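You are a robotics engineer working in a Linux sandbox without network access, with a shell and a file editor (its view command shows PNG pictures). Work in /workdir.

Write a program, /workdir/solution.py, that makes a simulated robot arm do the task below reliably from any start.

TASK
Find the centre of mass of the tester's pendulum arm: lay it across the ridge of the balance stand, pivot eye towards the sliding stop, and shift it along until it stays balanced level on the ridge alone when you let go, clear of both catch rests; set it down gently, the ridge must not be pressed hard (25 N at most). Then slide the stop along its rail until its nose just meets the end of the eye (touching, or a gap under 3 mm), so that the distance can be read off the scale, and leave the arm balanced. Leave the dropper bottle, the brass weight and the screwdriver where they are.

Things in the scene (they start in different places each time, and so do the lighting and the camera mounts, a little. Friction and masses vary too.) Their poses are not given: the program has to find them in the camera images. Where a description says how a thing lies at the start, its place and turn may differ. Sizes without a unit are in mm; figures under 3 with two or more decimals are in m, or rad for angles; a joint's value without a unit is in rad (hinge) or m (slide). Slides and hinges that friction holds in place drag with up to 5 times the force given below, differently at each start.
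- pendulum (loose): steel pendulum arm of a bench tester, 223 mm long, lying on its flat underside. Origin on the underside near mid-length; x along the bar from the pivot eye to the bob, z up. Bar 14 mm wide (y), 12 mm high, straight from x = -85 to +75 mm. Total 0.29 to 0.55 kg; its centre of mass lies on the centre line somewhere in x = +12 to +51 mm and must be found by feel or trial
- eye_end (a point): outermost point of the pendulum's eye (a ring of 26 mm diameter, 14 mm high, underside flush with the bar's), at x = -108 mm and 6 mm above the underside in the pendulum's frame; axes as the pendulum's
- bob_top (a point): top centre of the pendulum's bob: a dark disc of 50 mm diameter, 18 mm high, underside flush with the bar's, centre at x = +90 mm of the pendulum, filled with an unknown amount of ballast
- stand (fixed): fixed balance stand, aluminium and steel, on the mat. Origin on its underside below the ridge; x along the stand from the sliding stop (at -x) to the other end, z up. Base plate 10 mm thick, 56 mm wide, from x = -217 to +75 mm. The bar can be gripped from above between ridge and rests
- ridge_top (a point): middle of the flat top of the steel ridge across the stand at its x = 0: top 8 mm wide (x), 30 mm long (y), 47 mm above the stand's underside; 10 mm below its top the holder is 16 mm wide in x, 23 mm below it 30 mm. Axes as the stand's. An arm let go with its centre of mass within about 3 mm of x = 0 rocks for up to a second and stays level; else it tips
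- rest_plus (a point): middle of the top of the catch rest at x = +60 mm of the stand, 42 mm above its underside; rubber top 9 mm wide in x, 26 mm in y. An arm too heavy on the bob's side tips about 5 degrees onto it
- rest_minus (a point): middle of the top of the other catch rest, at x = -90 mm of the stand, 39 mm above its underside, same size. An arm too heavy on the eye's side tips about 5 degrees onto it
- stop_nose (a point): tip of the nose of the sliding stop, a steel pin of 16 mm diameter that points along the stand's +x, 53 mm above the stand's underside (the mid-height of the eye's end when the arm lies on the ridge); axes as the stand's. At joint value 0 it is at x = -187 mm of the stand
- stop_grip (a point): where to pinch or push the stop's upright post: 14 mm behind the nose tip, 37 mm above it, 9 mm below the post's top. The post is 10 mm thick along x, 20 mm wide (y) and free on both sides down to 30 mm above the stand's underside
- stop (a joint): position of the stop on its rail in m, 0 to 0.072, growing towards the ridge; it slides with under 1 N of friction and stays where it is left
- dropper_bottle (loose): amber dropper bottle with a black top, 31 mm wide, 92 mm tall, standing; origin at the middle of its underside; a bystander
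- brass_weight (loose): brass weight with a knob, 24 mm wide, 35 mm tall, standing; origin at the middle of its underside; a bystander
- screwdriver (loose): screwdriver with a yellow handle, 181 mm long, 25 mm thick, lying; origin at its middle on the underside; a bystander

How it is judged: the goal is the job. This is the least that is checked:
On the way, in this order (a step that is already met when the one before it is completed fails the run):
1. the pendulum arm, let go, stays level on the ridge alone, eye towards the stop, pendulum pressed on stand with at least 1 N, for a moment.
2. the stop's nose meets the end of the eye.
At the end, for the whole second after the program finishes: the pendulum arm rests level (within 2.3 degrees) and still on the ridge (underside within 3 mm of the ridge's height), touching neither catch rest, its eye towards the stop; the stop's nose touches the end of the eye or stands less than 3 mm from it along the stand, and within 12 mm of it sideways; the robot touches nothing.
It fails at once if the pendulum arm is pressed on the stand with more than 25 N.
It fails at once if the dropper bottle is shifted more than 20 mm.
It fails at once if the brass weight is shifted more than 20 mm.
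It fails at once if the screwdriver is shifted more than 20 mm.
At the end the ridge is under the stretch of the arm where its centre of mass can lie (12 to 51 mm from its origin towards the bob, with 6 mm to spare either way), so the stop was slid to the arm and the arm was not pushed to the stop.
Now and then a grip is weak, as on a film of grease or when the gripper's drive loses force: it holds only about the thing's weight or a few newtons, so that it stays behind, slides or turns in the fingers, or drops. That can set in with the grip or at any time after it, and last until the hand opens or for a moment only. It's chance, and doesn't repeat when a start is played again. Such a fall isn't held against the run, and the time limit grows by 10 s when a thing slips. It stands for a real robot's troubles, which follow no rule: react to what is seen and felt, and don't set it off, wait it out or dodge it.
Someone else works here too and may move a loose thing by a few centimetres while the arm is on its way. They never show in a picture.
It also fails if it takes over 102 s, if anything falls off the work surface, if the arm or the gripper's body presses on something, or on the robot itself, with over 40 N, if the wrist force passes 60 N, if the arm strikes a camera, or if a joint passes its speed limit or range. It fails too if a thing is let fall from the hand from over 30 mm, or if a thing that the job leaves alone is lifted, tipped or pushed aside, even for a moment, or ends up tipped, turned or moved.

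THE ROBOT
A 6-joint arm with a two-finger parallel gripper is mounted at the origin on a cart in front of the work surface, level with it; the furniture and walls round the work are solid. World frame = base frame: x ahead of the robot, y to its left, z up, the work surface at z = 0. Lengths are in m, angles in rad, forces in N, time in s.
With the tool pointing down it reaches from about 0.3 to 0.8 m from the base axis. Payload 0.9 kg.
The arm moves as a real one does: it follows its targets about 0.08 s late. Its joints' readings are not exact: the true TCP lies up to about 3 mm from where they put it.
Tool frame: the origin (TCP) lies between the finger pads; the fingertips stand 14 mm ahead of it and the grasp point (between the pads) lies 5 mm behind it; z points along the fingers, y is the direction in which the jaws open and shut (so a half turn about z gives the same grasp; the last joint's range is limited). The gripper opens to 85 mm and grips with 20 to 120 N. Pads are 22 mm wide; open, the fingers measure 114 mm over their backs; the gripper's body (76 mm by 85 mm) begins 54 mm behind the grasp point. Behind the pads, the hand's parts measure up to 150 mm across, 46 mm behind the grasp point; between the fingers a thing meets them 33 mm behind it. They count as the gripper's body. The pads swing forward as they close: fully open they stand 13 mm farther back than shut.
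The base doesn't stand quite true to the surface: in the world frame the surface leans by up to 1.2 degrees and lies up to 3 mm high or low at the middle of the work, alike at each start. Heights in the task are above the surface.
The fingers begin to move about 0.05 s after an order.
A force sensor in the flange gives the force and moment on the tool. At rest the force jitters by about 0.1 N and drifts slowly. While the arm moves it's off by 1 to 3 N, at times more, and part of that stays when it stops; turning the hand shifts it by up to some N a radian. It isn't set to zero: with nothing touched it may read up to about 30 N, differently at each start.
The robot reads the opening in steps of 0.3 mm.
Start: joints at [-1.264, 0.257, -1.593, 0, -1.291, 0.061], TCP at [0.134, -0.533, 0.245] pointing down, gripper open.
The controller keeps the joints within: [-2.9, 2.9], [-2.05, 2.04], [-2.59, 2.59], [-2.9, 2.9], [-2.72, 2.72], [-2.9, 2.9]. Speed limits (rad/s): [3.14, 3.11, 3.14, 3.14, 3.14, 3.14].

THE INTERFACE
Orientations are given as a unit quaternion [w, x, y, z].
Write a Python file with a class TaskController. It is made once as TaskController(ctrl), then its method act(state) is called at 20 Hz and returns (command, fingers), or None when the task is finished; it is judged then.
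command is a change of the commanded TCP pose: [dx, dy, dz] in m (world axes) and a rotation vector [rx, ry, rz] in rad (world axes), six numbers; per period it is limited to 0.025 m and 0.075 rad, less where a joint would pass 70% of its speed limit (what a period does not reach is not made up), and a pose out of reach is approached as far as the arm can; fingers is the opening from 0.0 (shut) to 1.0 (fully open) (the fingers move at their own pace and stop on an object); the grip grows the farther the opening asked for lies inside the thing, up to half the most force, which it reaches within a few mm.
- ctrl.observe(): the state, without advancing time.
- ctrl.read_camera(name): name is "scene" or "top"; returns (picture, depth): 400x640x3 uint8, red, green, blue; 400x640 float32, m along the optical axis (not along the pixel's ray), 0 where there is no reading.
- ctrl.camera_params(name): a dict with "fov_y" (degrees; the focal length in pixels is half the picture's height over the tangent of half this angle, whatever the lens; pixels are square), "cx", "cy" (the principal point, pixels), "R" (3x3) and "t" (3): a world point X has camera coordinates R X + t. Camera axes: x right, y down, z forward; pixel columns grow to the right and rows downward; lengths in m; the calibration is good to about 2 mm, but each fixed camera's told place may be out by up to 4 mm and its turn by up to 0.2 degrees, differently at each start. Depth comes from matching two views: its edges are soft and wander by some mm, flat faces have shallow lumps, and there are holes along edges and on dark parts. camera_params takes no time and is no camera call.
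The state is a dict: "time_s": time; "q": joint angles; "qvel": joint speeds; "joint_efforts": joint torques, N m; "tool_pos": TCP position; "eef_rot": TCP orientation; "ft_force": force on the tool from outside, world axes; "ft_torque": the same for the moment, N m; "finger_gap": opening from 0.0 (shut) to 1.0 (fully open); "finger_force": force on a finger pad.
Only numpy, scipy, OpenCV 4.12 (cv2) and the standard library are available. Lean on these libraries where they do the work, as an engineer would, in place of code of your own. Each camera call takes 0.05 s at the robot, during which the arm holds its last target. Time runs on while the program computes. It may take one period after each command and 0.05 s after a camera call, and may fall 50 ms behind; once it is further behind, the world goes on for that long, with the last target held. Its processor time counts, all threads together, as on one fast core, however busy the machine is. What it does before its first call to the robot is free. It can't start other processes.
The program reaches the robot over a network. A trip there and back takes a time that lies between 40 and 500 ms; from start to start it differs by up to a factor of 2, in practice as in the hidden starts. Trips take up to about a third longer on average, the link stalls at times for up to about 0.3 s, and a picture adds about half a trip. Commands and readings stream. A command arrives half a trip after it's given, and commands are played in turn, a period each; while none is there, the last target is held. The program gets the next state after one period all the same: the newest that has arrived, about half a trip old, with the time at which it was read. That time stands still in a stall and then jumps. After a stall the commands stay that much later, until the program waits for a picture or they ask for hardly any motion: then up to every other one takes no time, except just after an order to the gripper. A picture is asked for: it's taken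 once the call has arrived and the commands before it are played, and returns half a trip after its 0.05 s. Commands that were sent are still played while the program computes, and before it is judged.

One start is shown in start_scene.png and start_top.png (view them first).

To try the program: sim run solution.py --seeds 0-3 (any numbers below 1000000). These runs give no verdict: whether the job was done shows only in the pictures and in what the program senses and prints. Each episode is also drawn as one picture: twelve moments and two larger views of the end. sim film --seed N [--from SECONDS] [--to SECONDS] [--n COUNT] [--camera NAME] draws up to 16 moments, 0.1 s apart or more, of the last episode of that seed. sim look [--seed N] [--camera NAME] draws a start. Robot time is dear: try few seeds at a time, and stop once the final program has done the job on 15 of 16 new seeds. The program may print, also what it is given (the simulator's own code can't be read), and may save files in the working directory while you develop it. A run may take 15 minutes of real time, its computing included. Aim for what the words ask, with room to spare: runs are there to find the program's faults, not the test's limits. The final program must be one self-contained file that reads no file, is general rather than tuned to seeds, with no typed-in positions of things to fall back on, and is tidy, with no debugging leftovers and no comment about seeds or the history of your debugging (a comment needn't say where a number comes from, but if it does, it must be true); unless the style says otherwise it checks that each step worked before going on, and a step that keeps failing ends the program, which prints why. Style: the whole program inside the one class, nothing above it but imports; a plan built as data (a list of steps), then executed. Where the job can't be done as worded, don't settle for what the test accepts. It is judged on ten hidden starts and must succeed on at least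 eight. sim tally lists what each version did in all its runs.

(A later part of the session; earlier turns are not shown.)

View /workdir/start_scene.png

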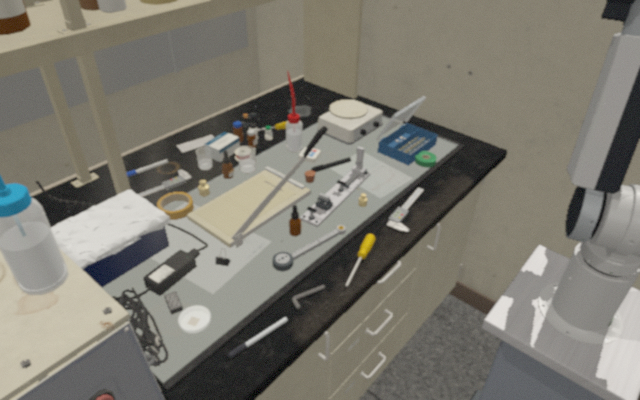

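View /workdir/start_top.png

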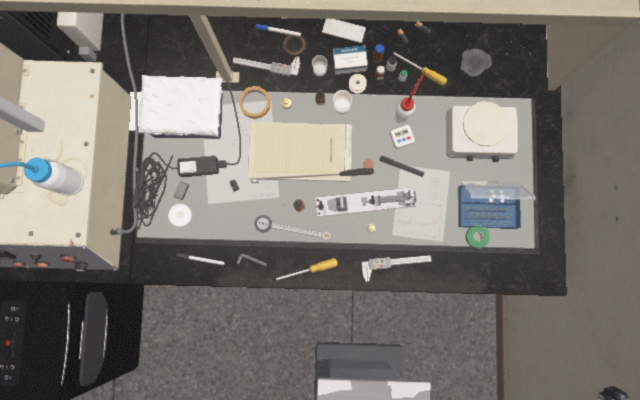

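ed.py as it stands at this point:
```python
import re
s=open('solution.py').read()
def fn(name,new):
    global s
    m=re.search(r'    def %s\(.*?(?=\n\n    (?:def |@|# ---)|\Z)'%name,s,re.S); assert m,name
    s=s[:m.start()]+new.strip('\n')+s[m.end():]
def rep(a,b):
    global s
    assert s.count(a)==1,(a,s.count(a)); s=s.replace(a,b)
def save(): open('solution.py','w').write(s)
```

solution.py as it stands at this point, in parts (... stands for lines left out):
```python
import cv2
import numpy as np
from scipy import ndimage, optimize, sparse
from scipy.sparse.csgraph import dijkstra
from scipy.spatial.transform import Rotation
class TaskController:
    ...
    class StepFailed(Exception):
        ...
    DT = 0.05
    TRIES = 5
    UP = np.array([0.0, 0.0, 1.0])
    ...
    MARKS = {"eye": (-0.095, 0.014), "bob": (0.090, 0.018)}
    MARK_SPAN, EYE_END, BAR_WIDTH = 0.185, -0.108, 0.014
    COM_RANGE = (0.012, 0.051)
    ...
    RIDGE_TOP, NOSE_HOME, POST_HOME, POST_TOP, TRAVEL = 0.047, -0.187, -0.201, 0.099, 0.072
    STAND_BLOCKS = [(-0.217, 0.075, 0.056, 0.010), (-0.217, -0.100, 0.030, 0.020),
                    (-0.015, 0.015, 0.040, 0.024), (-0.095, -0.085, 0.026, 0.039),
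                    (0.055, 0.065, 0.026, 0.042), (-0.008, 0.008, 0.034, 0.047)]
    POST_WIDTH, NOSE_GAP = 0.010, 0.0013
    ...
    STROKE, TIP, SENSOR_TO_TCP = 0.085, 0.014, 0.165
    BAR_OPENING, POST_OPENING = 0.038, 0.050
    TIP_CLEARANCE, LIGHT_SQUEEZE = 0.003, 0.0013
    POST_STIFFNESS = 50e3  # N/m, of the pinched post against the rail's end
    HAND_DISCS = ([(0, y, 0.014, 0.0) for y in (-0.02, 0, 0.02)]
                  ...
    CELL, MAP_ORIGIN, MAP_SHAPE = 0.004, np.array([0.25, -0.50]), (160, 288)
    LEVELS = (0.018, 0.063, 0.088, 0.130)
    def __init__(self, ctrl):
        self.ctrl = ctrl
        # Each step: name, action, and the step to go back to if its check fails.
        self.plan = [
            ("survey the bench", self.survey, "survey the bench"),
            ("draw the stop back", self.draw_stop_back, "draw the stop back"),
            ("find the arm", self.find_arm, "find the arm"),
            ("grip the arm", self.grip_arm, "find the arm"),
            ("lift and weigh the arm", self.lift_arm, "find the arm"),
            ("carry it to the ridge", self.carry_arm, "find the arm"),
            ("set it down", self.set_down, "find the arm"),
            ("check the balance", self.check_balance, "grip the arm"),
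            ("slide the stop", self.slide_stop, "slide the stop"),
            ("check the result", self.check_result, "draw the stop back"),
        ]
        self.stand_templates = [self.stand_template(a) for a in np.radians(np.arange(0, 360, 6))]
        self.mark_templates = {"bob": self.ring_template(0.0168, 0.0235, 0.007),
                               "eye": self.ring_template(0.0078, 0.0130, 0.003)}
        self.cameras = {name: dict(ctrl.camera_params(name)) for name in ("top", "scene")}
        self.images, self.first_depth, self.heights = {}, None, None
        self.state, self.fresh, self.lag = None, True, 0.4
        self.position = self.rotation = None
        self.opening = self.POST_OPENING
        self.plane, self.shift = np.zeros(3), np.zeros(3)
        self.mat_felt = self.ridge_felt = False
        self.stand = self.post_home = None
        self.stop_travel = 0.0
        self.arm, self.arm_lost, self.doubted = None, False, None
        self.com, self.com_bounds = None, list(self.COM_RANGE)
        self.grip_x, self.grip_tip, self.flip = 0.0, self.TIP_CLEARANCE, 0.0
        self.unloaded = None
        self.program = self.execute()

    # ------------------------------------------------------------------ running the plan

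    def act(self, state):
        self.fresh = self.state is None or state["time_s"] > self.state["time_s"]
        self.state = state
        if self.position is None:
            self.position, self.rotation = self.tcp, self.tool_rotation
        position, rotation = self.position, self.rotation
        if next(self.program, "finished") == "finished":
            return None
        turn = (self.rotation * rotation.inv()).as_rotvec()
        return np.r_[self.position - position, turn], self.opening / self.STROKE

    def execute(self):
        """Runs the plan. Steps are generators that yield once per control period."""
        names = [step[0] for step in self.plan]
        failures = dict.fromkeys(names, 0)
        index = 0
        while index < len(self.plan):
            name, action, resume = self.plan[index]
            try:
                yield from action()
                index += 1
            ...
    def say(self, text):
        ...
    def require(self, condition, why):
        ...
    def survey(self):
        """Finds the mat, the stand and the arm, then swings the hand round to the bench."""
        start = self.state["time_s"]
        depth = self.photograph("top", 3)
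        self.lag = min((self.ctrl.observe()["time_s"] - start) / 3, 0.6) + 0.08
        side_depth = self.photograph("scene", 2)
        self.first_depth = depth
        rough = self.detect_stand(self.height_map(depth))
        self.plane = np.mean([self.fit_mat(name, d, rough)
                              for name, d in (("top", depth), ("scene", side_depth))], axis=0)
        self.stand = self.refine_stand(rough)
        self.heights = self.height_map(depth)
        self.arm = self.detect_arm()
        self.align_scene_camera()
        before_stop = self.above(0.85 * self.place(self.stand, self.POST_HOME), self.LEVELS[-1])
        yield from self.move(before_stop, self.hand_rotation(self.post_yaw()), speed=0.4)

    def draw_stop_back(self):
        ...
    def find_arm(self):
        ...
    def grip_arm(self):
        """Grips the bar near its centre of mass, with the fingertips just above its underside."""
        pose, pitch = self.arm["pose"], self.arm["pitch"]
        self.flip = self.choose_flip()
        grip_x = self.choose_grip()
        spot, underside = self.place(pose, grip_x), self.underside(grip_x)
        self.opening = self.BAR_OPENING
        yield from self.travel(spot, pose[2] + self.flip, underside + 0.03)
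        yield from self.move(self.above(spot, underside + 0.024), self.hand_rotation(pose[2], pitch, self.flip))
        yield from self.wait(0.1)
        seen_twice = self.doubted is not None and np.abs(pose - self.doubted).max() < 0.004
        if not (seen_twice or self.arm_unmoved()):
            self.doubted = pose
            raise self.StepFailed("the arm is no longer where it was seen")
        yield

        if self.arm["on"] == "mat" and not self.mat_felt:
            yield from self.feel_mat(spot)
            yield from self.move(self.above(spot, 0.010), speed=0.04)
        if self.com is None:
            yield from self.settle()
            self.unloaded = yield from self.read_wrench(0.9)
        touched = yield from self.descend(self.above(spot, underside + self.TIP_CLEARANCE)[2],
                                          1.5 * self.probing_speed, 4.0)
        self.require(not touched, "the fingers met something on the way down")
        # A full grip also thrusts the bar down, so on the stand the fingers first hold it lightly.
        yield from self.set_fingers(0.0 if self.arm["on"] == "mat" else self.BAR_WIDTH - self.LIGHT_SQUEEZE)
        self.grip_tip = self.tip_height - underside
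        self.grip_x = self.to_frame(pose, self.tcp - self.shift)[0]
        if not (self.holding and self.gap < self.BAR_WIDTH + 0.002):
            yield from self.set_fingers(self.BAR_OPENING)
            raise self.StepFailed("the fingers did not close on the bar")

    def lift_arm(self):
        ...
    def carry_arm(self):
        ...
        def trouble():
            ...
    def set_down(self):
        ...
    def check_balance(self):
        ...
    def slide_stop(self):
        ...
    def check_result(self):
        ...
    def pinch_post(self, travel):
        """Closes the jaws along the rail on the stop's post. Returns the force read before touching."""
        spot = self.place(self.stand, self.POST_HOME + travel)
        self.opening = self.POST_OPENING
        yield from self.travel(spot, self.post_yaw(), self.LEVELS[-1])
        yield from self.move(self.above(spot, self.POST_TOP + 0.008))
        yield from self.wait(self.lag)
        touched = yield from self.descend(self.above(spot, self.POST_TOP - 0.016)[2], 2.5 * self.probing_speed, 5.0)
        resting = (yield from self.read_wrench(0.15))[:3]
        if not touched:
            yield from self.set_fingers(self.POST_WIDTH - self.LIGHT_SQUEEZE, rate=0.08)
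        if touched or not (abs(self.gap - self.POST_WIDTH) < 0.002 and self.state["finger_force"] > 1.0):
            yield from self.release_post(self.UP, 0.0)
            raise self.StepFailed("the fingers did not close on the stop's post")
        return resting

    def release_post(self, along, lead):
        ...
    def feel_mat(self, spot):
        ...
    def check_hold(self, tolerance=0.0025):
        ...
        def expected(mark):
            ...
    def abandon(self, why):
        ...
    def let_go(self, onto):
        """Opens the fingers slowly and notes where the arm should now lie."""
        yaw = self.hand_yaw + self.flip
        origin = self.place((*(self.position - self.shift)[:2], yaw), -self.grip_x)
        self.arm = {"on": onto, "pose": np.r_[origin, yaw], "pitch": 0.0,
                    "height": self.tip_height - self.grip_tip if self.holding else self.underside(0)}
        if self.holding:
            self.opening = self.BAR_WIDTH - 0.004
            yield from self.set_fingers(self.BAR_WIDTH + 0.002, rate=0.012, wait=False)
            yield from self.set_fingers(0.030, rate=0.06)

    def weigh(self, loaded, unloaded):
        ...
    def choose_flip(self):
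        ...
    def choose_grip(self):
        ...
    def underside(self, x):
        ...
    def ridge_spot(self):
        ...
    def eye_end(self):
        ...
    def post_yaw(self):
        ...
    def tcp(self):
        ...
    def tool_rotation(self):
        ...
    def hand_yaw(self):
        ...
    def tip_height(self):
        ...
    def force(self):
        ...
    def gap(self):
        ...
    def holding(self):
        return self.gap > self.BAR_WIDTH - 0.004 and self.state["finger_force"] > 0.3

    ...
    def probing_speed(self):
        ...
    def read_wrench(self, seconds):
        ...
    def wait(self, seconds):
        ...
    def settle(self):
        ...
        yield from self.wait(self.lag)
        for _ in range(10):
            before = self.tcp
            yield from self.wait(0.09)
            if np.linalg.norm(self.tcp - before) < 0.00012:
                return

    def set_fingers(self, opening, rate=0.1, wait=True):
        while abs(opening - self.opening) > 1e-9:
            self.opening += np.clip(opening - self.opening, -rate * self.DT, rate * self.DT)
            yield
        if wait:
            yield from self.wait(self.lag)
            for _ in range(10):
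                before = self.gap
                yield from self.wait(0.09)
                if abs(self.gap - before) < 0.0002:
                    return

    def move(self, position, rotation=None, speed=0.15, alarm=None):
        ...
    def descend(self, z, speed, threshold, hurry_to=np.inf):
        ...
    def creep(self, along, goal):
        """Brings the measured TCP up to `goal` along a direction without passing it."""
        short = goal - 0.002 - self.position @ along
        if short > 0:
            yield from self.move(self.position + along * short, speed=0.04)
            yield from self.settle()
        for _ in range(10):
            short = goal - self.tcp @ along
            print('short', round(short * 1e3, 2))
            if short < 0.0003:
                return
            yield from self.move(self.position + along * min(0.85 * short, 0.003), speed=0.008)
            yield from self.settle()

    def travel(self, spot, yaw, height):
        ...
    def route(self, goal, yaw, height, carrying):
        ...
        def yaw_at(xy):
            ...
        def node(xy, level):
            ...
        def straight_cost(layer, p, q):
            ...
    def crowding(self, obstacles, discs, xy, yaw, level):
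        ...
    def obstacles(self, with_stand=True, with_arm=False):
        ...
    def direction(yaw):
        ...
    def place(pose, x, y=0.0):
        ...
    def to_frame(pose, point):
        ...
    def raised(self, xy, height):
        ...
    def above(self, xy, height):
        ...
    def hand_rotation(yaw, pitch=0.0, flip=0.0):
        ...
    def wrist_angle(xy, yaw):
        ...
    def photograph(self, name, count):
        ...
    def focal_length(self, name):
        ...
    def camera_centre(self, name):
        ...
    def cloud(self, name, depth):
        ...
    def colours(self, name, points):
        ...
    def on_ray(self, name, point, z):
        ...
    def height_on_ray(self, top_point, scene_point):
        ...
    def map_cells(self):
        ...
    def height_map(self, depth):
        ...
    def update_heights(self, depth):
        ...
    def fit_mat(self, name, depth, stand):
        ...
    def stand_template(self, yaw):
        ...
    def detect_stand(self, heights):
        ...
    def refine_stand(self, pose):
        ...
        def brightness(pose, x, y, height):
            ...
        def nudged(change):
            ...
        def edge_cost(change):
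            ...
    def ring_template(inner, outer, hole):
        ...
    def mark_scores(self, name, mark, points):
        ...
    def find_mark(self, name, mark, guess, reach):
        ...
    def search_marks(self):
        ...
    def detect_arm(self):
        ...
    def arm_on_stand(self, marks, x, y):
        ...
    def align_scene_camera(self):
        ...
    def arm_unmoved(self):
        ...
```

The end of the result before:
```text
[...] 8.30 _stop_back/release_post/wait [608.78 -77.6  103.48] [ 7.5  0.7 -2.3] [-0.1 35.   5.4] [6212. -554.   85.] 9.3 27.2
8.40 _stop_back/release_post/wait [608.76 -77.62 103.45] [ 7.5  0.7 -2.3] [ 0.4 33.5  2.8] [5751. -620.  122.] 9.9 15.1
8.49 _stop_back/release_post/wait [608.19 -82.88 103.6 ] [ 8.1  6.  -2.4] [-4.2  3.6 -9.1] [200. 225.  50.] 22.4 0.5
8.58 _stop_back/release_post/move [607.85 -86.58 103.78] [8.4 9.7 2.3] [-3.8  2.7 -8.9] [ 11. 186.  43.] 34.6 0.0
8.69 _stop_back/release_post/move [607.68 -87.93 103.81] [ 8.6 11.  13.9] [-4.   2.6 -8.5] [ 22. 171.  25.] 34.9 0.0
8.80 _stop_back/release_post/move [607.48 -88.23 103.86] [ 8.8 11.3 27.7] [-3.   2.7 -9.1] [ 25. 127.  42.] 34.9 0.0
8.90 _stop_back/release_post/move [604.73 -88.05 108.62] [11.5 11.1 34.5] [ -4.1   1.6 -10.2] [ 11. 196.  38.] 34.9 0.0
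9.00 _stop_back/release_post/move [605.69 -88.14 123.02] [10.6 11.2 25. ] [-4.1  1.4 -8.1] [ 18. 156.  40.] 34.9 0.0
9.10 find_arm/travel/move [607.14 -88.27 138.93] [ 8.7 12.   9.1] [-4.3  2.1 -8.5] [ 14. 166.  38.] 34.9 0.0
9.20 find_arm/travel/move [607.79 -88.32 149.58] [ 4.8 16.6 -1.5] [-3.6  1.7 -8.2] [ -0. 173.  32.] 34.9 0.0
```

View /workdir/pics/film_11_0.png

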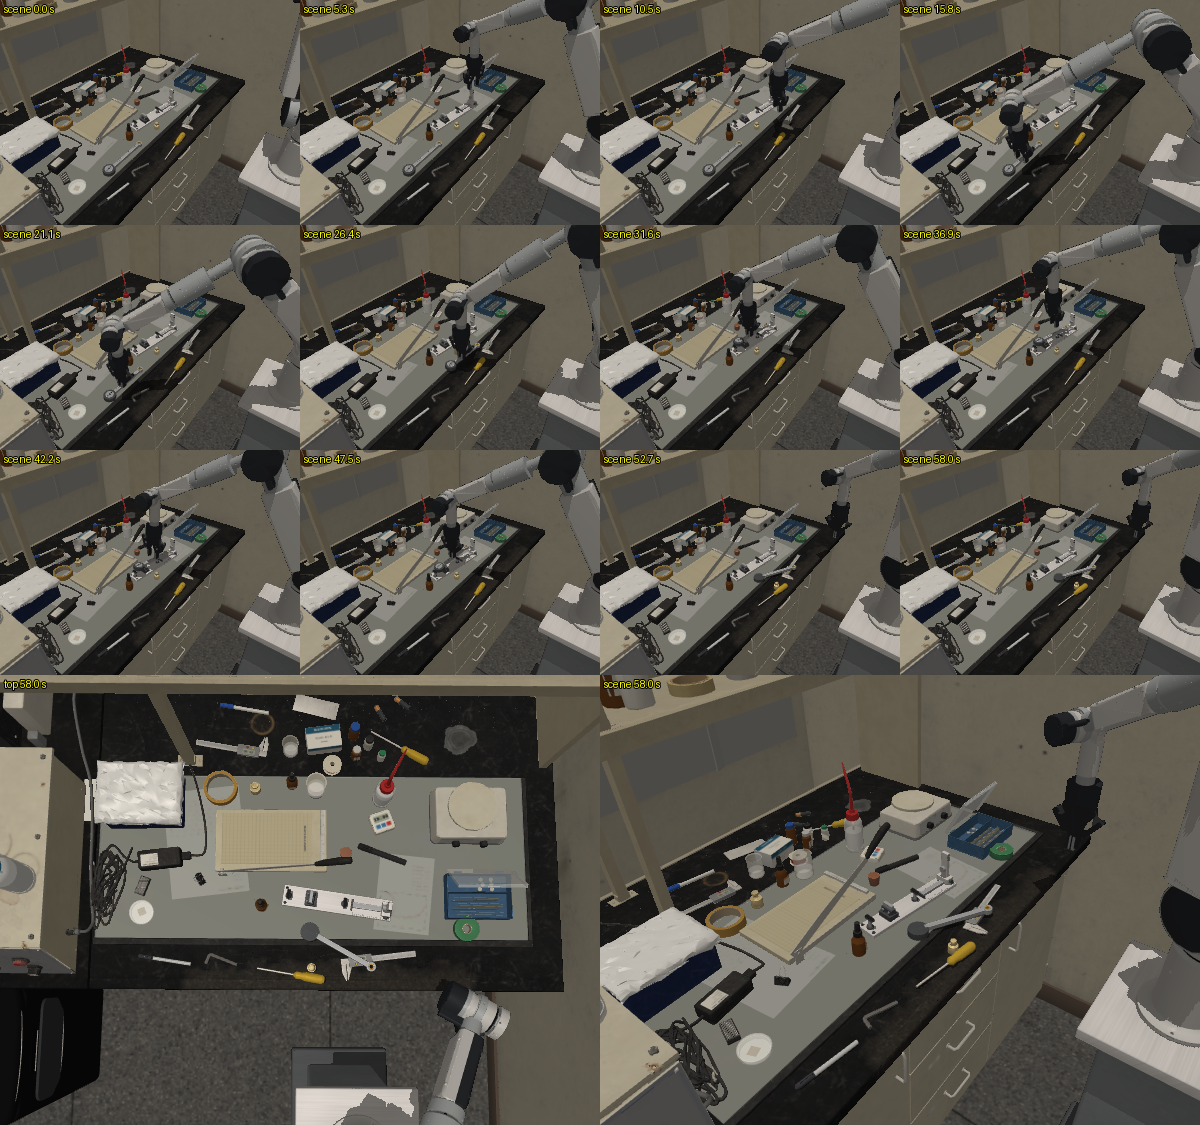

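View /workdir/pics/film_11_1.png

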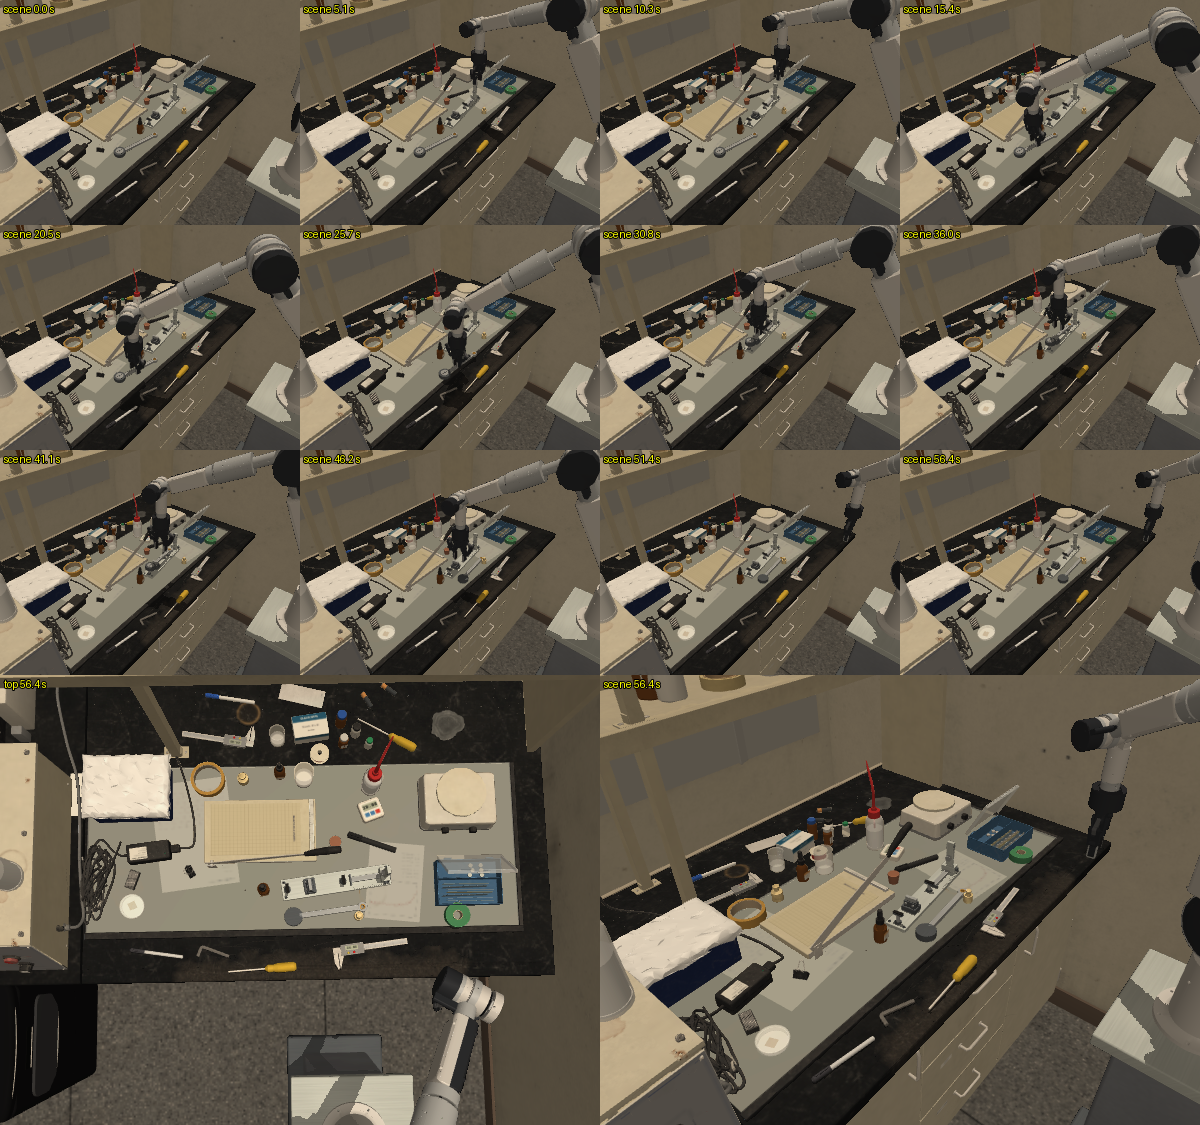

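```bash
cd /workdir; cat > e2.py <<'E'
from ed import *
rep("self.hand_rotation(self.post_yaw()), speed=0.4)","self.hand_rotation(self.post_yaw()), speed=0.3)")
fn('act','''
    def act(self, state):
        self.fresh = self.state is None or state["time_s"] > self.state["time_s"]
        self.state = state
        if self.position is None:
            self.adopt_measured_pose()
        if next(self.program, "finished") == "finished":
            return None
        sent_position, sent_rotation = self.sent
        self.sent = self.position, self.rotation
        turn = (self.rotation * sent_rotation.inv()).as_rotvec()
        return np.r_[self.position - sent_position, turn], self.opening / self.STROKE

    def adopt_measured_pose(self):
        self.position, self.rotation = self.sent = self.tcp, self.tool_rotation
''')
rep("self.position = self.rotation = None","self.position = self.rotation = self.sent = None")
rep('''    def set_fingers(''','''    def arrive(self):
        """Settles in free space, and makes up for any part of the commands the arm did not follow."""
        for _ in range(3):
            yield from self.settle()
            position, rotation = self.position, self.rotation
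            if np.linalg.norm(position - self.tcp) < 0.0025 and (rotation * self.tool_rotation.inv()).magnitude() < 0.012:
                return
            print('resync', position - self.tcp, (rotation * self.tool_rotation.inv()).magnitude())
            self.adopt_measured_pose()
            yield from self.move(position, rotation, speed=0.05)
        raise self.StepFailed("the hand does not reach its place")

    def set_fingers(''')
rep('''        yield from self.move(self.above(spot, self.POST_TOP + 0.008))
        yield from self.wait(self.lag)
''','''        yield from self.move(self.above(spot, self.POST_TOP + 0.008))
        yield from self.arrive()
''')
rep('''self.hand_rotation(pose[2], pitch, self.flip))
        yield from self.wait(0.1)
''','''self.hand_rotation(pose[2], pitch, self.flip))
        yield from self.arrive()
''')
rep('''        return self.gap > self.BAR_WIDTH - 0.004 and self.state["finger_force"] > 0.3''','''        return self.gap > 0.004 and self.opening < self.gap''')
rep("if not (self.holding and self.gap < self.BAR_WIDTH + 0.002):","if not -0.003 < self.gap - self.BAR_WIDTH < 0.002 or self.state[\"finger_force\"] < 1.0:")
rep('''            yield from self.set_fingers(self.BAR_WIDTH + 0.002, rate=0.012, wait=False)
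            yield from self.set_fingers(0.030, rate=0.06)
''','''            yield from self.set_fingers(self.BAR_WIDTH + 0.002, rate=0.012, wait=False)
            yield from self.set_fingers(0.030, rate=0.06)
''')
rep('''            print('short', round(short * 1e3, 2))
''','''            print('short', round(short * 1e3, 2), end=' ')
''')
save()
E
python3 e2.py; cat solution.py wrap.txt cal.txt > dev.py; sim run dev.py --seeds 0,1,4,5 || sim run dev.py --seeds 0-1
```

```text
seed 0: ran (73.18 s, 0.9 s of it while the program computed)
  peaks (forces smoothed over 0.04 s; joint_speed as a share of its limit): {'wrist_N': 26.48, 'joint_speed': 0.36}
  printed:
    id 1614
    stand score 0.9065012335777283
    offsets [-1.9 -2.  -1. ]
    [top bob 0.98] [top eye 0.96] [scene bob 0.93] [scene eye 0.95] align [[-8.0, -1.4, 0.0], [-8.6, -1.2, 0.0]]
       > 0.0 ['survey'] shift [0. 0. 0.]
       > 3.6 ['draw_stop_back'] shift [0. 0. 0.]
       > 11.0 ['find_arm'] shift [-0.1 -0.5  0. ]
    [top bob 0.98] [top eye 0.96]    > 13.0 ['grip_arm'] shift [-0.1 -0.5  0. ]
    [top bob 0.20] [top eye 0.97]    > 23.2 ['lift_arm'] shift [-0.1 -0.5 -2. ]
     25.9 s  'lift and weigh the arm' failed: the arm slipped out of the fingers
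       > 25.9 ['find_arm'] shift [-0.1 -0.5 -2. ]
    [top bob 0.98] [top eye 0.96]    > 27.9 ['grip_arm'] shift [-0.1 -0.5 -2. ]
    [top bob 0.21] [top eye 0.97]    > 36.4 ['lift_arm'] shift [-0.1 -0.5 -2. ]
    [top eye 0.97] hold 1.3380731145426259e-05 -0.0029361234568625874
    [scene eye 0.97] [scene bob 0.94] rises [np.float64(-0.0014825150008205973), np.float64(0.0005140718490941817)]
     38.7 s  weight 5.37 N, centre of mass at x = 41.2 mm
       > 38.7 ['carry_arm'] shift [-3.  -0.5 -2. ]
    [top eye 0.97] hold -0.0005822946881518023 0.0010900023801323642
    [scene eye 0.93] [scene bob 0.60] rises [np.float64(-0.002225345208208024)]
       > 43.4 ['set_down'] shift [-1.9 -0.7 -2. ]
    height error 0.004920944958546364 False True
    second weighing 2.3959922378328713 -0.07142192403555647
       > 48.7 ['check_balance'] shift [-1.9 -0.7 -2. ]
    [top bob 0.97] [top eye 0.96] [scene bob 0.91] [scene eye 0.93] undersides {0.09: np.float64(0.04716744550857424), -0.095: np.float64(0.0448890280840883)}
    pitch 0.7056416345519553
     51.6 s  ridge under x = 42.3 mm, bob end +0.0 degrees up
       > 51.6 ['slide_stop'] shift [-1.9 -0.7 -2. ]
    short 2.08 short 0.68 short -0.12  60.5 s  stop at 35.5 mm, gap 1.2 mm
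       > 60.5 ['check_result'] shift [-1.9 -0.7 -2. ]
    [top bob 0.97] [top eye 0.96] [scene bob 0.92] [scene eye 0.93] undersides {0.09: np.float64(0.04701890003289243), -0.095: np.float64(0.04489680762405917)}
    pitch 0.6572266960156545
     61.6 s  the arm is level, gap 1.2 mm
       > 61.6 ['cal'] shift [-1.9 -0.7 -2. ]
    short 2.34 short 0.3 [top bob 0.97] [top eye 0.96] [scene bob 0.91] [scene eye 0.94] undersides {0.09: np.float64(0.046838280247150275), -0.095: np.float64(0.04531582849143594)}
    pitch 0.4715138384579093
    CAL pushed 0.90; model gap at contact -0.30 (>0: true gap smaller than modelled) 0.0
     70.9 s  done
       > 70.9 [] shift [-1.9 -0.7 -2. ]
seed 1: stopped at 98.57 s: the program stopped with an error, or used up its computing time (98.57 s, 1.03 s of it while the program computed)
  peaks (forces smoothed over 0.04 s; joint_speed as a share of its limit): {'wrist_N': 31.43, 'joint_speed': 0.49}
  printed:
    Traceback (most recent call last):
      File "/workdir/dev.py", line 973, in act
        pickle.dump(dict(log=s.log,pics=s.pics,cams=s.cameras,cam0=s.cam0,stand=s.stand,plane=s.plane,shift=s.shift,home=s.post_home,arm=s.arm),open('/workdir/logs/%s.pkl'%s.id,'wb'))
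        ~~~~~~~~~~~^^^^^^^^^^^^^^^^^^^^^^^^^^^^^^^^^^^^^^^^^^^^^^^^^^^^^^^^^^^^^^^^^^^^^^^^^^^^^^^^^^^^^^^^^^^^^^^^^^^^^^^^^^^^^^^^^^^^^^^^^^^^^^^^^^^^^^^^^^^^^^^^^^^^^^^^^^^^^^^^^^^^
    OSError: [Errno 27] File too large
    id 8153
    stand score 0.8884240984916687
    offsets [-1.9 -1.1 -2.1]
    [top bob 0.95] [top eye 0.95] [scene bob 0.88] [scene eye 0.93] align [[3.2, -2.6, 0.0], [3.5, -1.8, 0.0]]
       > 0.0 ['survey'] shift [0. 0. 0.]
       > 3.7 ['draw_stop_back'] shift [0. 0. 0.]
       > 11.3 ['find_arm'] shift [ 0.9 -6.2  0. ]
    [top bob 0.95] [top eye 0.95]    > 12.9 ['grip_arm'] shift [ 0.9 -6.2  0. ]
    [top bob 0.35] [top eye 0.95]    > 23.2 ['lift_arm'] shift [ 0.9 -6.2 -1.8]
    [top eye 0.95] hold 0.0009302665807763234 0.0015044482622421527
    [scene eye 0.95] [scene bob 0.69] rises [np.float64(-0.0014296124152960096)]
     25.5 s  weight 3.23 N, centre of mass at x = 14.1 mm
       > 25.5 ['carry_arm'] shift [ 2.3 -6.6 -1.8]
    [top eye 0.95] hold -0.00012913495009039044 0.0007329710863997758
    [scene eye 0.75] [scene bob 0.49] rises [np.float64(-0.001595972010861063)]
       > 30.3 ['set_down'] shift [ 3.  -6.5 -1.8]
    height error 0.011698495848459237 True True
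    second weighing 3.1968599634921637 0.13496205474281464
       > 37.0 ['check_balance'] shift [ 3.  -6.5 -1.8]
    [top bob 0.95] [top eye 0.92] [scene bob 0.89] [scene eye 0.93] undersides {0.09: np.float64(0.04095731371960016), -0.095: np.float64(0.05467404884169798)}
    pitch -4.24816773618956
     40.1 s  ridge under x = 12.7 mm, bob end -5.2 degrees up
     40.1 s  'check the balance' failed: the arm tipped onto a catch rest
       > 40.1 ['grip_arm'] shift [ 3.  -6.5 -1.8]
    [top bob 0.19] [top eye 0.93]    > 47.1 ['lift_arm'] shift [ 3.  -6.5 -1.8]
    [top eye 0.91] hold 0.0022907407378615764 0.0005211736519431457
    [scene eye 0.93] [scene bob 0.41] rises [np.float64(-0.006075987685289719)]
       > 48.5 ['carry_arm'] shift [ 3.6 -6.4 -1.8]
    [top eye 0.93] hold 0.0019893748357135634 -0.00015713595741640915
    [scene eye 0.91] [scene bob 0.43] rises [np.float64(-0.005651350297964708)]
       > 49.9 ['set_down'] shift [ 3.4 -6.4 -1.8]
    height error 0.00985088542149666 True True
    second weighing 4.529666862586077 -0.021504953559288748
       > 57.1 ['check_balance'] shift [ 3.4 -6.4 -1.8]
    [top bob 0.96] [top eye 0.96] [scene bob 0.88] [scene eye 0.93] undersides {0.09: np.float64(0.04705944255235078), -0.095: np.float64(0.04637124629236139)}
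    pitch 0.21313914148151344
     60.1 s  ridge under x = 16.8 mm, bob end +0.0 degrees up
     60.1 s  'check the balance' failed: the eye is not in line with the stop
       > 60.1 ['grip_arm'] shift [ 3.4 -6.4 -1.8]
    [top bob 0.35] [top eye 0.96]  65.1 s  'grip the arm' failed: the fingers met something on the way down
       > 65.1 ['find_arm'] shift [ 3.4 -6.4 -1.8]
    [top bob 0.96] [top eye 0.96] [scene bob 0.88] [scene eye 0.93] undersides {0.09: np.float64(0.047093550249321756), -0.095: np.float64(0.04625249663816452)}
    pitch 0.2604801203434984
       > 68.1 ['grip_arm'] shift [ 3.4 -6.4 -1.8]
    [top bob 0.34] [top eye 0.96]  73.7 s  'grip the arm' failed: the fingers met something on the way down
       > 73.7 ['find_arm'] shift [ 3.4 -6.4 -1.8]
    [top bob 0.96] [top eye 0.96] [scene bob 0.88] [scene eye 0.93] undersides {0.09: np.float64(0.047120123401526964), -0.095: np.float64(0.04630520940800766)}
    pitch 0.2523844999719323
       > 76.6 ['grip_arm'] shift [ 3.4 -6.4 -1.8]
    [top bob 0.34] [top eye 0.96]  81.7 s  'grip the arm' failed: the fingers met something on the way down
       > 81.7 ['find_arm'] shift [ 3.4 -6.4 -1.8]
    [top bob 0.96] [top eye 0.96] [scene bob 0.87] [scene eye 0.93] undersides {0.09: np.float64(0.047128877161032354), -0.095: np.float64(0.04628606365914848)}
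    pitch 0.26102517067344544
       > 84.5 ['grip_arm'] shift [ 3.4 -6.4 -1.8]
    [top bob 0.34] [top eye 0.96]  90.0 s  'grip the arm' failed: the fingers met something on the way down
       > 90.0 ['find_arm'] shift [ 3.4 -6.4 -1.8]
    [top bob 0.96] [top eye 0.96] [scene bob 0.88] [scene eye 0.93] undersides {0.09: np.float64(0.04716117371820184), -0.095: np.float64(0.04631673018147221)}
    pitch 0.261530003738962
       > 93.0 ['grip_arm'] shift [ 3.4 -6.4 -1.8]
    [top bob 0.34] [top eye 0.96]  98.5 s  'grip the arm' failed: the fingers met something on the way down
     98.5 s  giving up: 'grip the arm' failed 5 times
       > 98.5 [] shift [ 3.4 -6.4 -1.8]
seed 4: ran (93.56 s, 0.97 s of it while the program computed)
  peaks (forces smoothed over 0.04 s; joint_speed as a share of its limit): {'wrist_N': 19.4, 'joint_speed': 0.37}
  printed:
    id 4269
    stand score 0.9407013654708862
    offsets [-4.5 -3.4 -4.5]
    [top bob 0.98] [top eye 0.94] [scene bob 0.93] [scene eye 0.94] align [[5.4, -1.5, 0.0], [6.1, -1.2, 0.0]]
       > 0.0 ['survey'] shift [0. 0. 0.]
       > 3.9 ['draw_stop_back'] shift [0. 0. 0.]
       > 12.3 ['find_arm'] shift [-0.1 -1.1  0. ]
    [top bob 0.98] [top eye 0.94]    > 14.6 ['grip_arm'] shift [-0.1 -1.1  0. ]
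    [top bob 0.13] [top eye 0.95]    > 26.8 ['lift_arm'] shift [-0.1 -1.1 -1.3]
    [top eye 0.95] hold 0.0010189367842812133 0.00596506655550526
    [scene eye 0.92] [scene bob 0.74] rises [np.float64(-0.005740441650001871), np.float64(0.00047683007084409895)]
     29.1 s  weight 4.70 N, centre of mass at x = 28.4 mm
       > 29.1 ['carry_arm'] shift [ 5.5  0.8 -1.3]
    [top eye 0.95] hold 0.0011302803063716529 0.0018618509197193436
    [scene eye 0.92] [scene bob 0.61] rises [np.float64(-0.006104004675133307)]
       > 35.8 ['set_down'] shift [ 7.4  0.5 -1.3]
    height error 0.001852811216275646 False True
    second weighing 4.527649826016881 0.025536677712623357
       > 42.9 ['check_balance'] shift [7.4 0.5 0.5]
    [top bob 0.97] [top eye 0.96] [scene bob 0.91] [scene eye 0.93] undersides {0.09: np.float64(0.04376008453755547), -0.095: np.float64(0.059073331424328065)}
    pitch -4.7426184716427935
     45.4 s  ridge under x = 28.5 mm, bob end -5.2 degrees up
     45.4 s  'check the balance' failed: the arm tipped onto a catch rest
       > 45.4 ['grip_arm'] shift [7.4 0.5 0.5]
    [top bob 0.35] [top eye 0.96]    > 53.8 ['lift_arm'] shift [7.4 0.5 0.5]
    [top eye 0.95] hold 0.002458936447578395 -0.000794274677342498
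    [scene eye 0.95] [scene bob 0.65] rises [np.float64(-0.0026468400216560772)]
       > 54.8 ['carry_arm'] shift [6.6 0.6 0.5]
    [top eye 0.95] hold 0.002544382111311831 -0.000275809141638022
    [scene eye 0.93] [scene bob 0.66] rises [np.float64(-0.0007759621540440187)]
       > 56.8 ['set_down'] shift [6.3 0.7 0.5]
    height error 0.00024265253917872542 False True
    second weighing 4.421647861345949 0.0255183067764575
       > 64.4 ['check_balance'] shift [6.3 0.7 0.5]
    [top bob 0.96] [top eye 0.95] [scene bob 0.89] [scene eye 0.92] undersides {0.09: np.float64(0.05010664981691983), -0.095: np.float64(0.046084645858174705)}
    pitch 1.2456424433567819
     66.9 s  ridge under x = 35.4 mm, bob end +0.0 degrees up
       > 66.9 ['slide_stop'] shift [6.3 0.7 0.5]
    short 2.66 short 0.6 short 0.17  77.4 s  stop at 42.1 mm, gap 1.5 mm
       > 77.4 ['check_result'] shift [6.3 0.7 0.5]
    [top bob 0.96] [top eye 0.95] [scene bob 0.90] [scene eye 0.93] undersides {0.09: np.float64(0.049682231898467745), -0.095: np.float64(0.04662365451382264)}
    pitch 0.9472625700233862
     78.5 s  the arm is level, gap 1.5 mm
       > 78.5 ['cal'] shift [6.3 0.7 0.5]
    short 4.46 short 2.56 short 0.41 short 0.32 short 0.22 [top bob 0.96] [top eye 0.95] [scene bob 0.90] [scene eye 0.92] undersides {0.09: np.float64(0.049212809602076746), -0.095: np.float64(0.047577741409765624)}
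    pitch 0.5063919277595237
    CAL pushed 0.11; model gap at contact -1.18 (>0: true gap smaller than modelled) 0.0
     90.8 s  done
       > 90.8 [] shift [6.3 0.7 0.5]
seed 5: ran (59.78 s, 0.77 s of it while the program computed)
  peaks (forces smoothed over 0.04 s; joint_speed as a share of its limit): {'wrist_N': 19.54, 'joint_speed': 0.38}
  printed:
    id 2064
    stand score 0.88442462682724
    offsets [4.3 5.3 3.6]
    [top bob 0.98] [top eye 0.94] [scene bob 0.93] [scene eye 0.96] align [[5.4, 1.0, 0.0], [5.3, 0.4, 0.0]]
       > 0.0 ['survey'] shift [0. 0. 0.]
       > 3.4 ['draw_stop_back'] shift [0. 0. 0.]
       > 10.6 ['find_arm'] shift [-0.1 -1.3  0. ]
    [top bob 0.98] [top eye 0.94]    > 12.2 ['grip_arm'] shift [-0.1 -1.3  0. ]
    [top bob 0.43] [top eye 0.94]    > 22.6 ['lift_arm'] shift [-0.1 -1.3 -2.9]
    [top eye 0.94] hold 0.0004460091208447894 0.0011061415564465053
    [scene eye 0.96] [scene bob 0.57] rises [np.float64(0.0010335904576370195)]
     24.9 s  weight 5.58 N, centre of mass at x = 44.3 mm
       > 24.9 ['carry_arm'] shift [ 1.  -1.7 -2.9]
    [top eye 0.90] hold 0.0010871463700241684 0.0013403432774804754
    [scene eye 0.83] [scene bob 0.70] rises [np.float64(0.0016721309639215476)]
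       > 29.1 ['set_down'] shift [ 2.3 -1.8 -2.9]
    height error 0.0008475456524626168 False True
    second weighing 5.022208286901252 0.044670486698753065
       > 35.0 ['check_balance'] shift [ 2.3 -1.8 -2. ]
    [top bob 0.97] [top eye 0.92] [scene bob 0.90] [scene eye 0.89] undersides {0.09: np.float64(0.048446268383237054), -0.095: np.float64(0.049123845580874986)}
    pitch -0.2098503444267858
     37.6 s  ridge under x = 44.3 mm, bob end +0.0 degrees up
       > 37.6 ['slide_stop'] shift [ 2.3 -1.8 -2. ]
    short 2.98 short 0.71 short 0.17  46.7 s  stop at 33.2 mm, gap 1.5 mm
       > 46.7 ['check_result'] shift [ 2.3 -1.8 -2. ]
    [top bob 0.97] [top eye 0.91] [scene bob 0.91] [scene eye 0.91] undersides {0.09: np.float64(0.04850955348060894), -0.095: np.float64(0.049177572343208846)}
    pitch -0.20689006195732101
     47.8 s  the arm is level, gap 1.5 mm
       > 47.8 ['cal'] shift [ 2.3 -1.8 -2. ]
    short 5.59 short 3.14 short 0.07 [top bob 0.97] [top eye 0.93] [scene bob 0.90] [scene eye 0.89] undersides {0.09: np.float64(0.04848333240245985), -0.095: np.float64(0.0491381672802646)}
    pitch -0.20280689068203525
    CAL pushed -0.00; model gap at contact -1.43 (>0: true gap smaller than modelled) 0.0
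     57.4 s  done
       > 57.4 [] shift [ 2.3 -1.8 -2. ]
seed 0 drawn, picture: /workdir/pics/film_15_0.png
seed 1 drawn, picture: /workdir/pics/film_15_1.png
seed 4 drawn, picture: /workdir/pics/film_15_4.png
seed 5 drawn, picture: /workdir/pics/film_15_5.png
4 run
```

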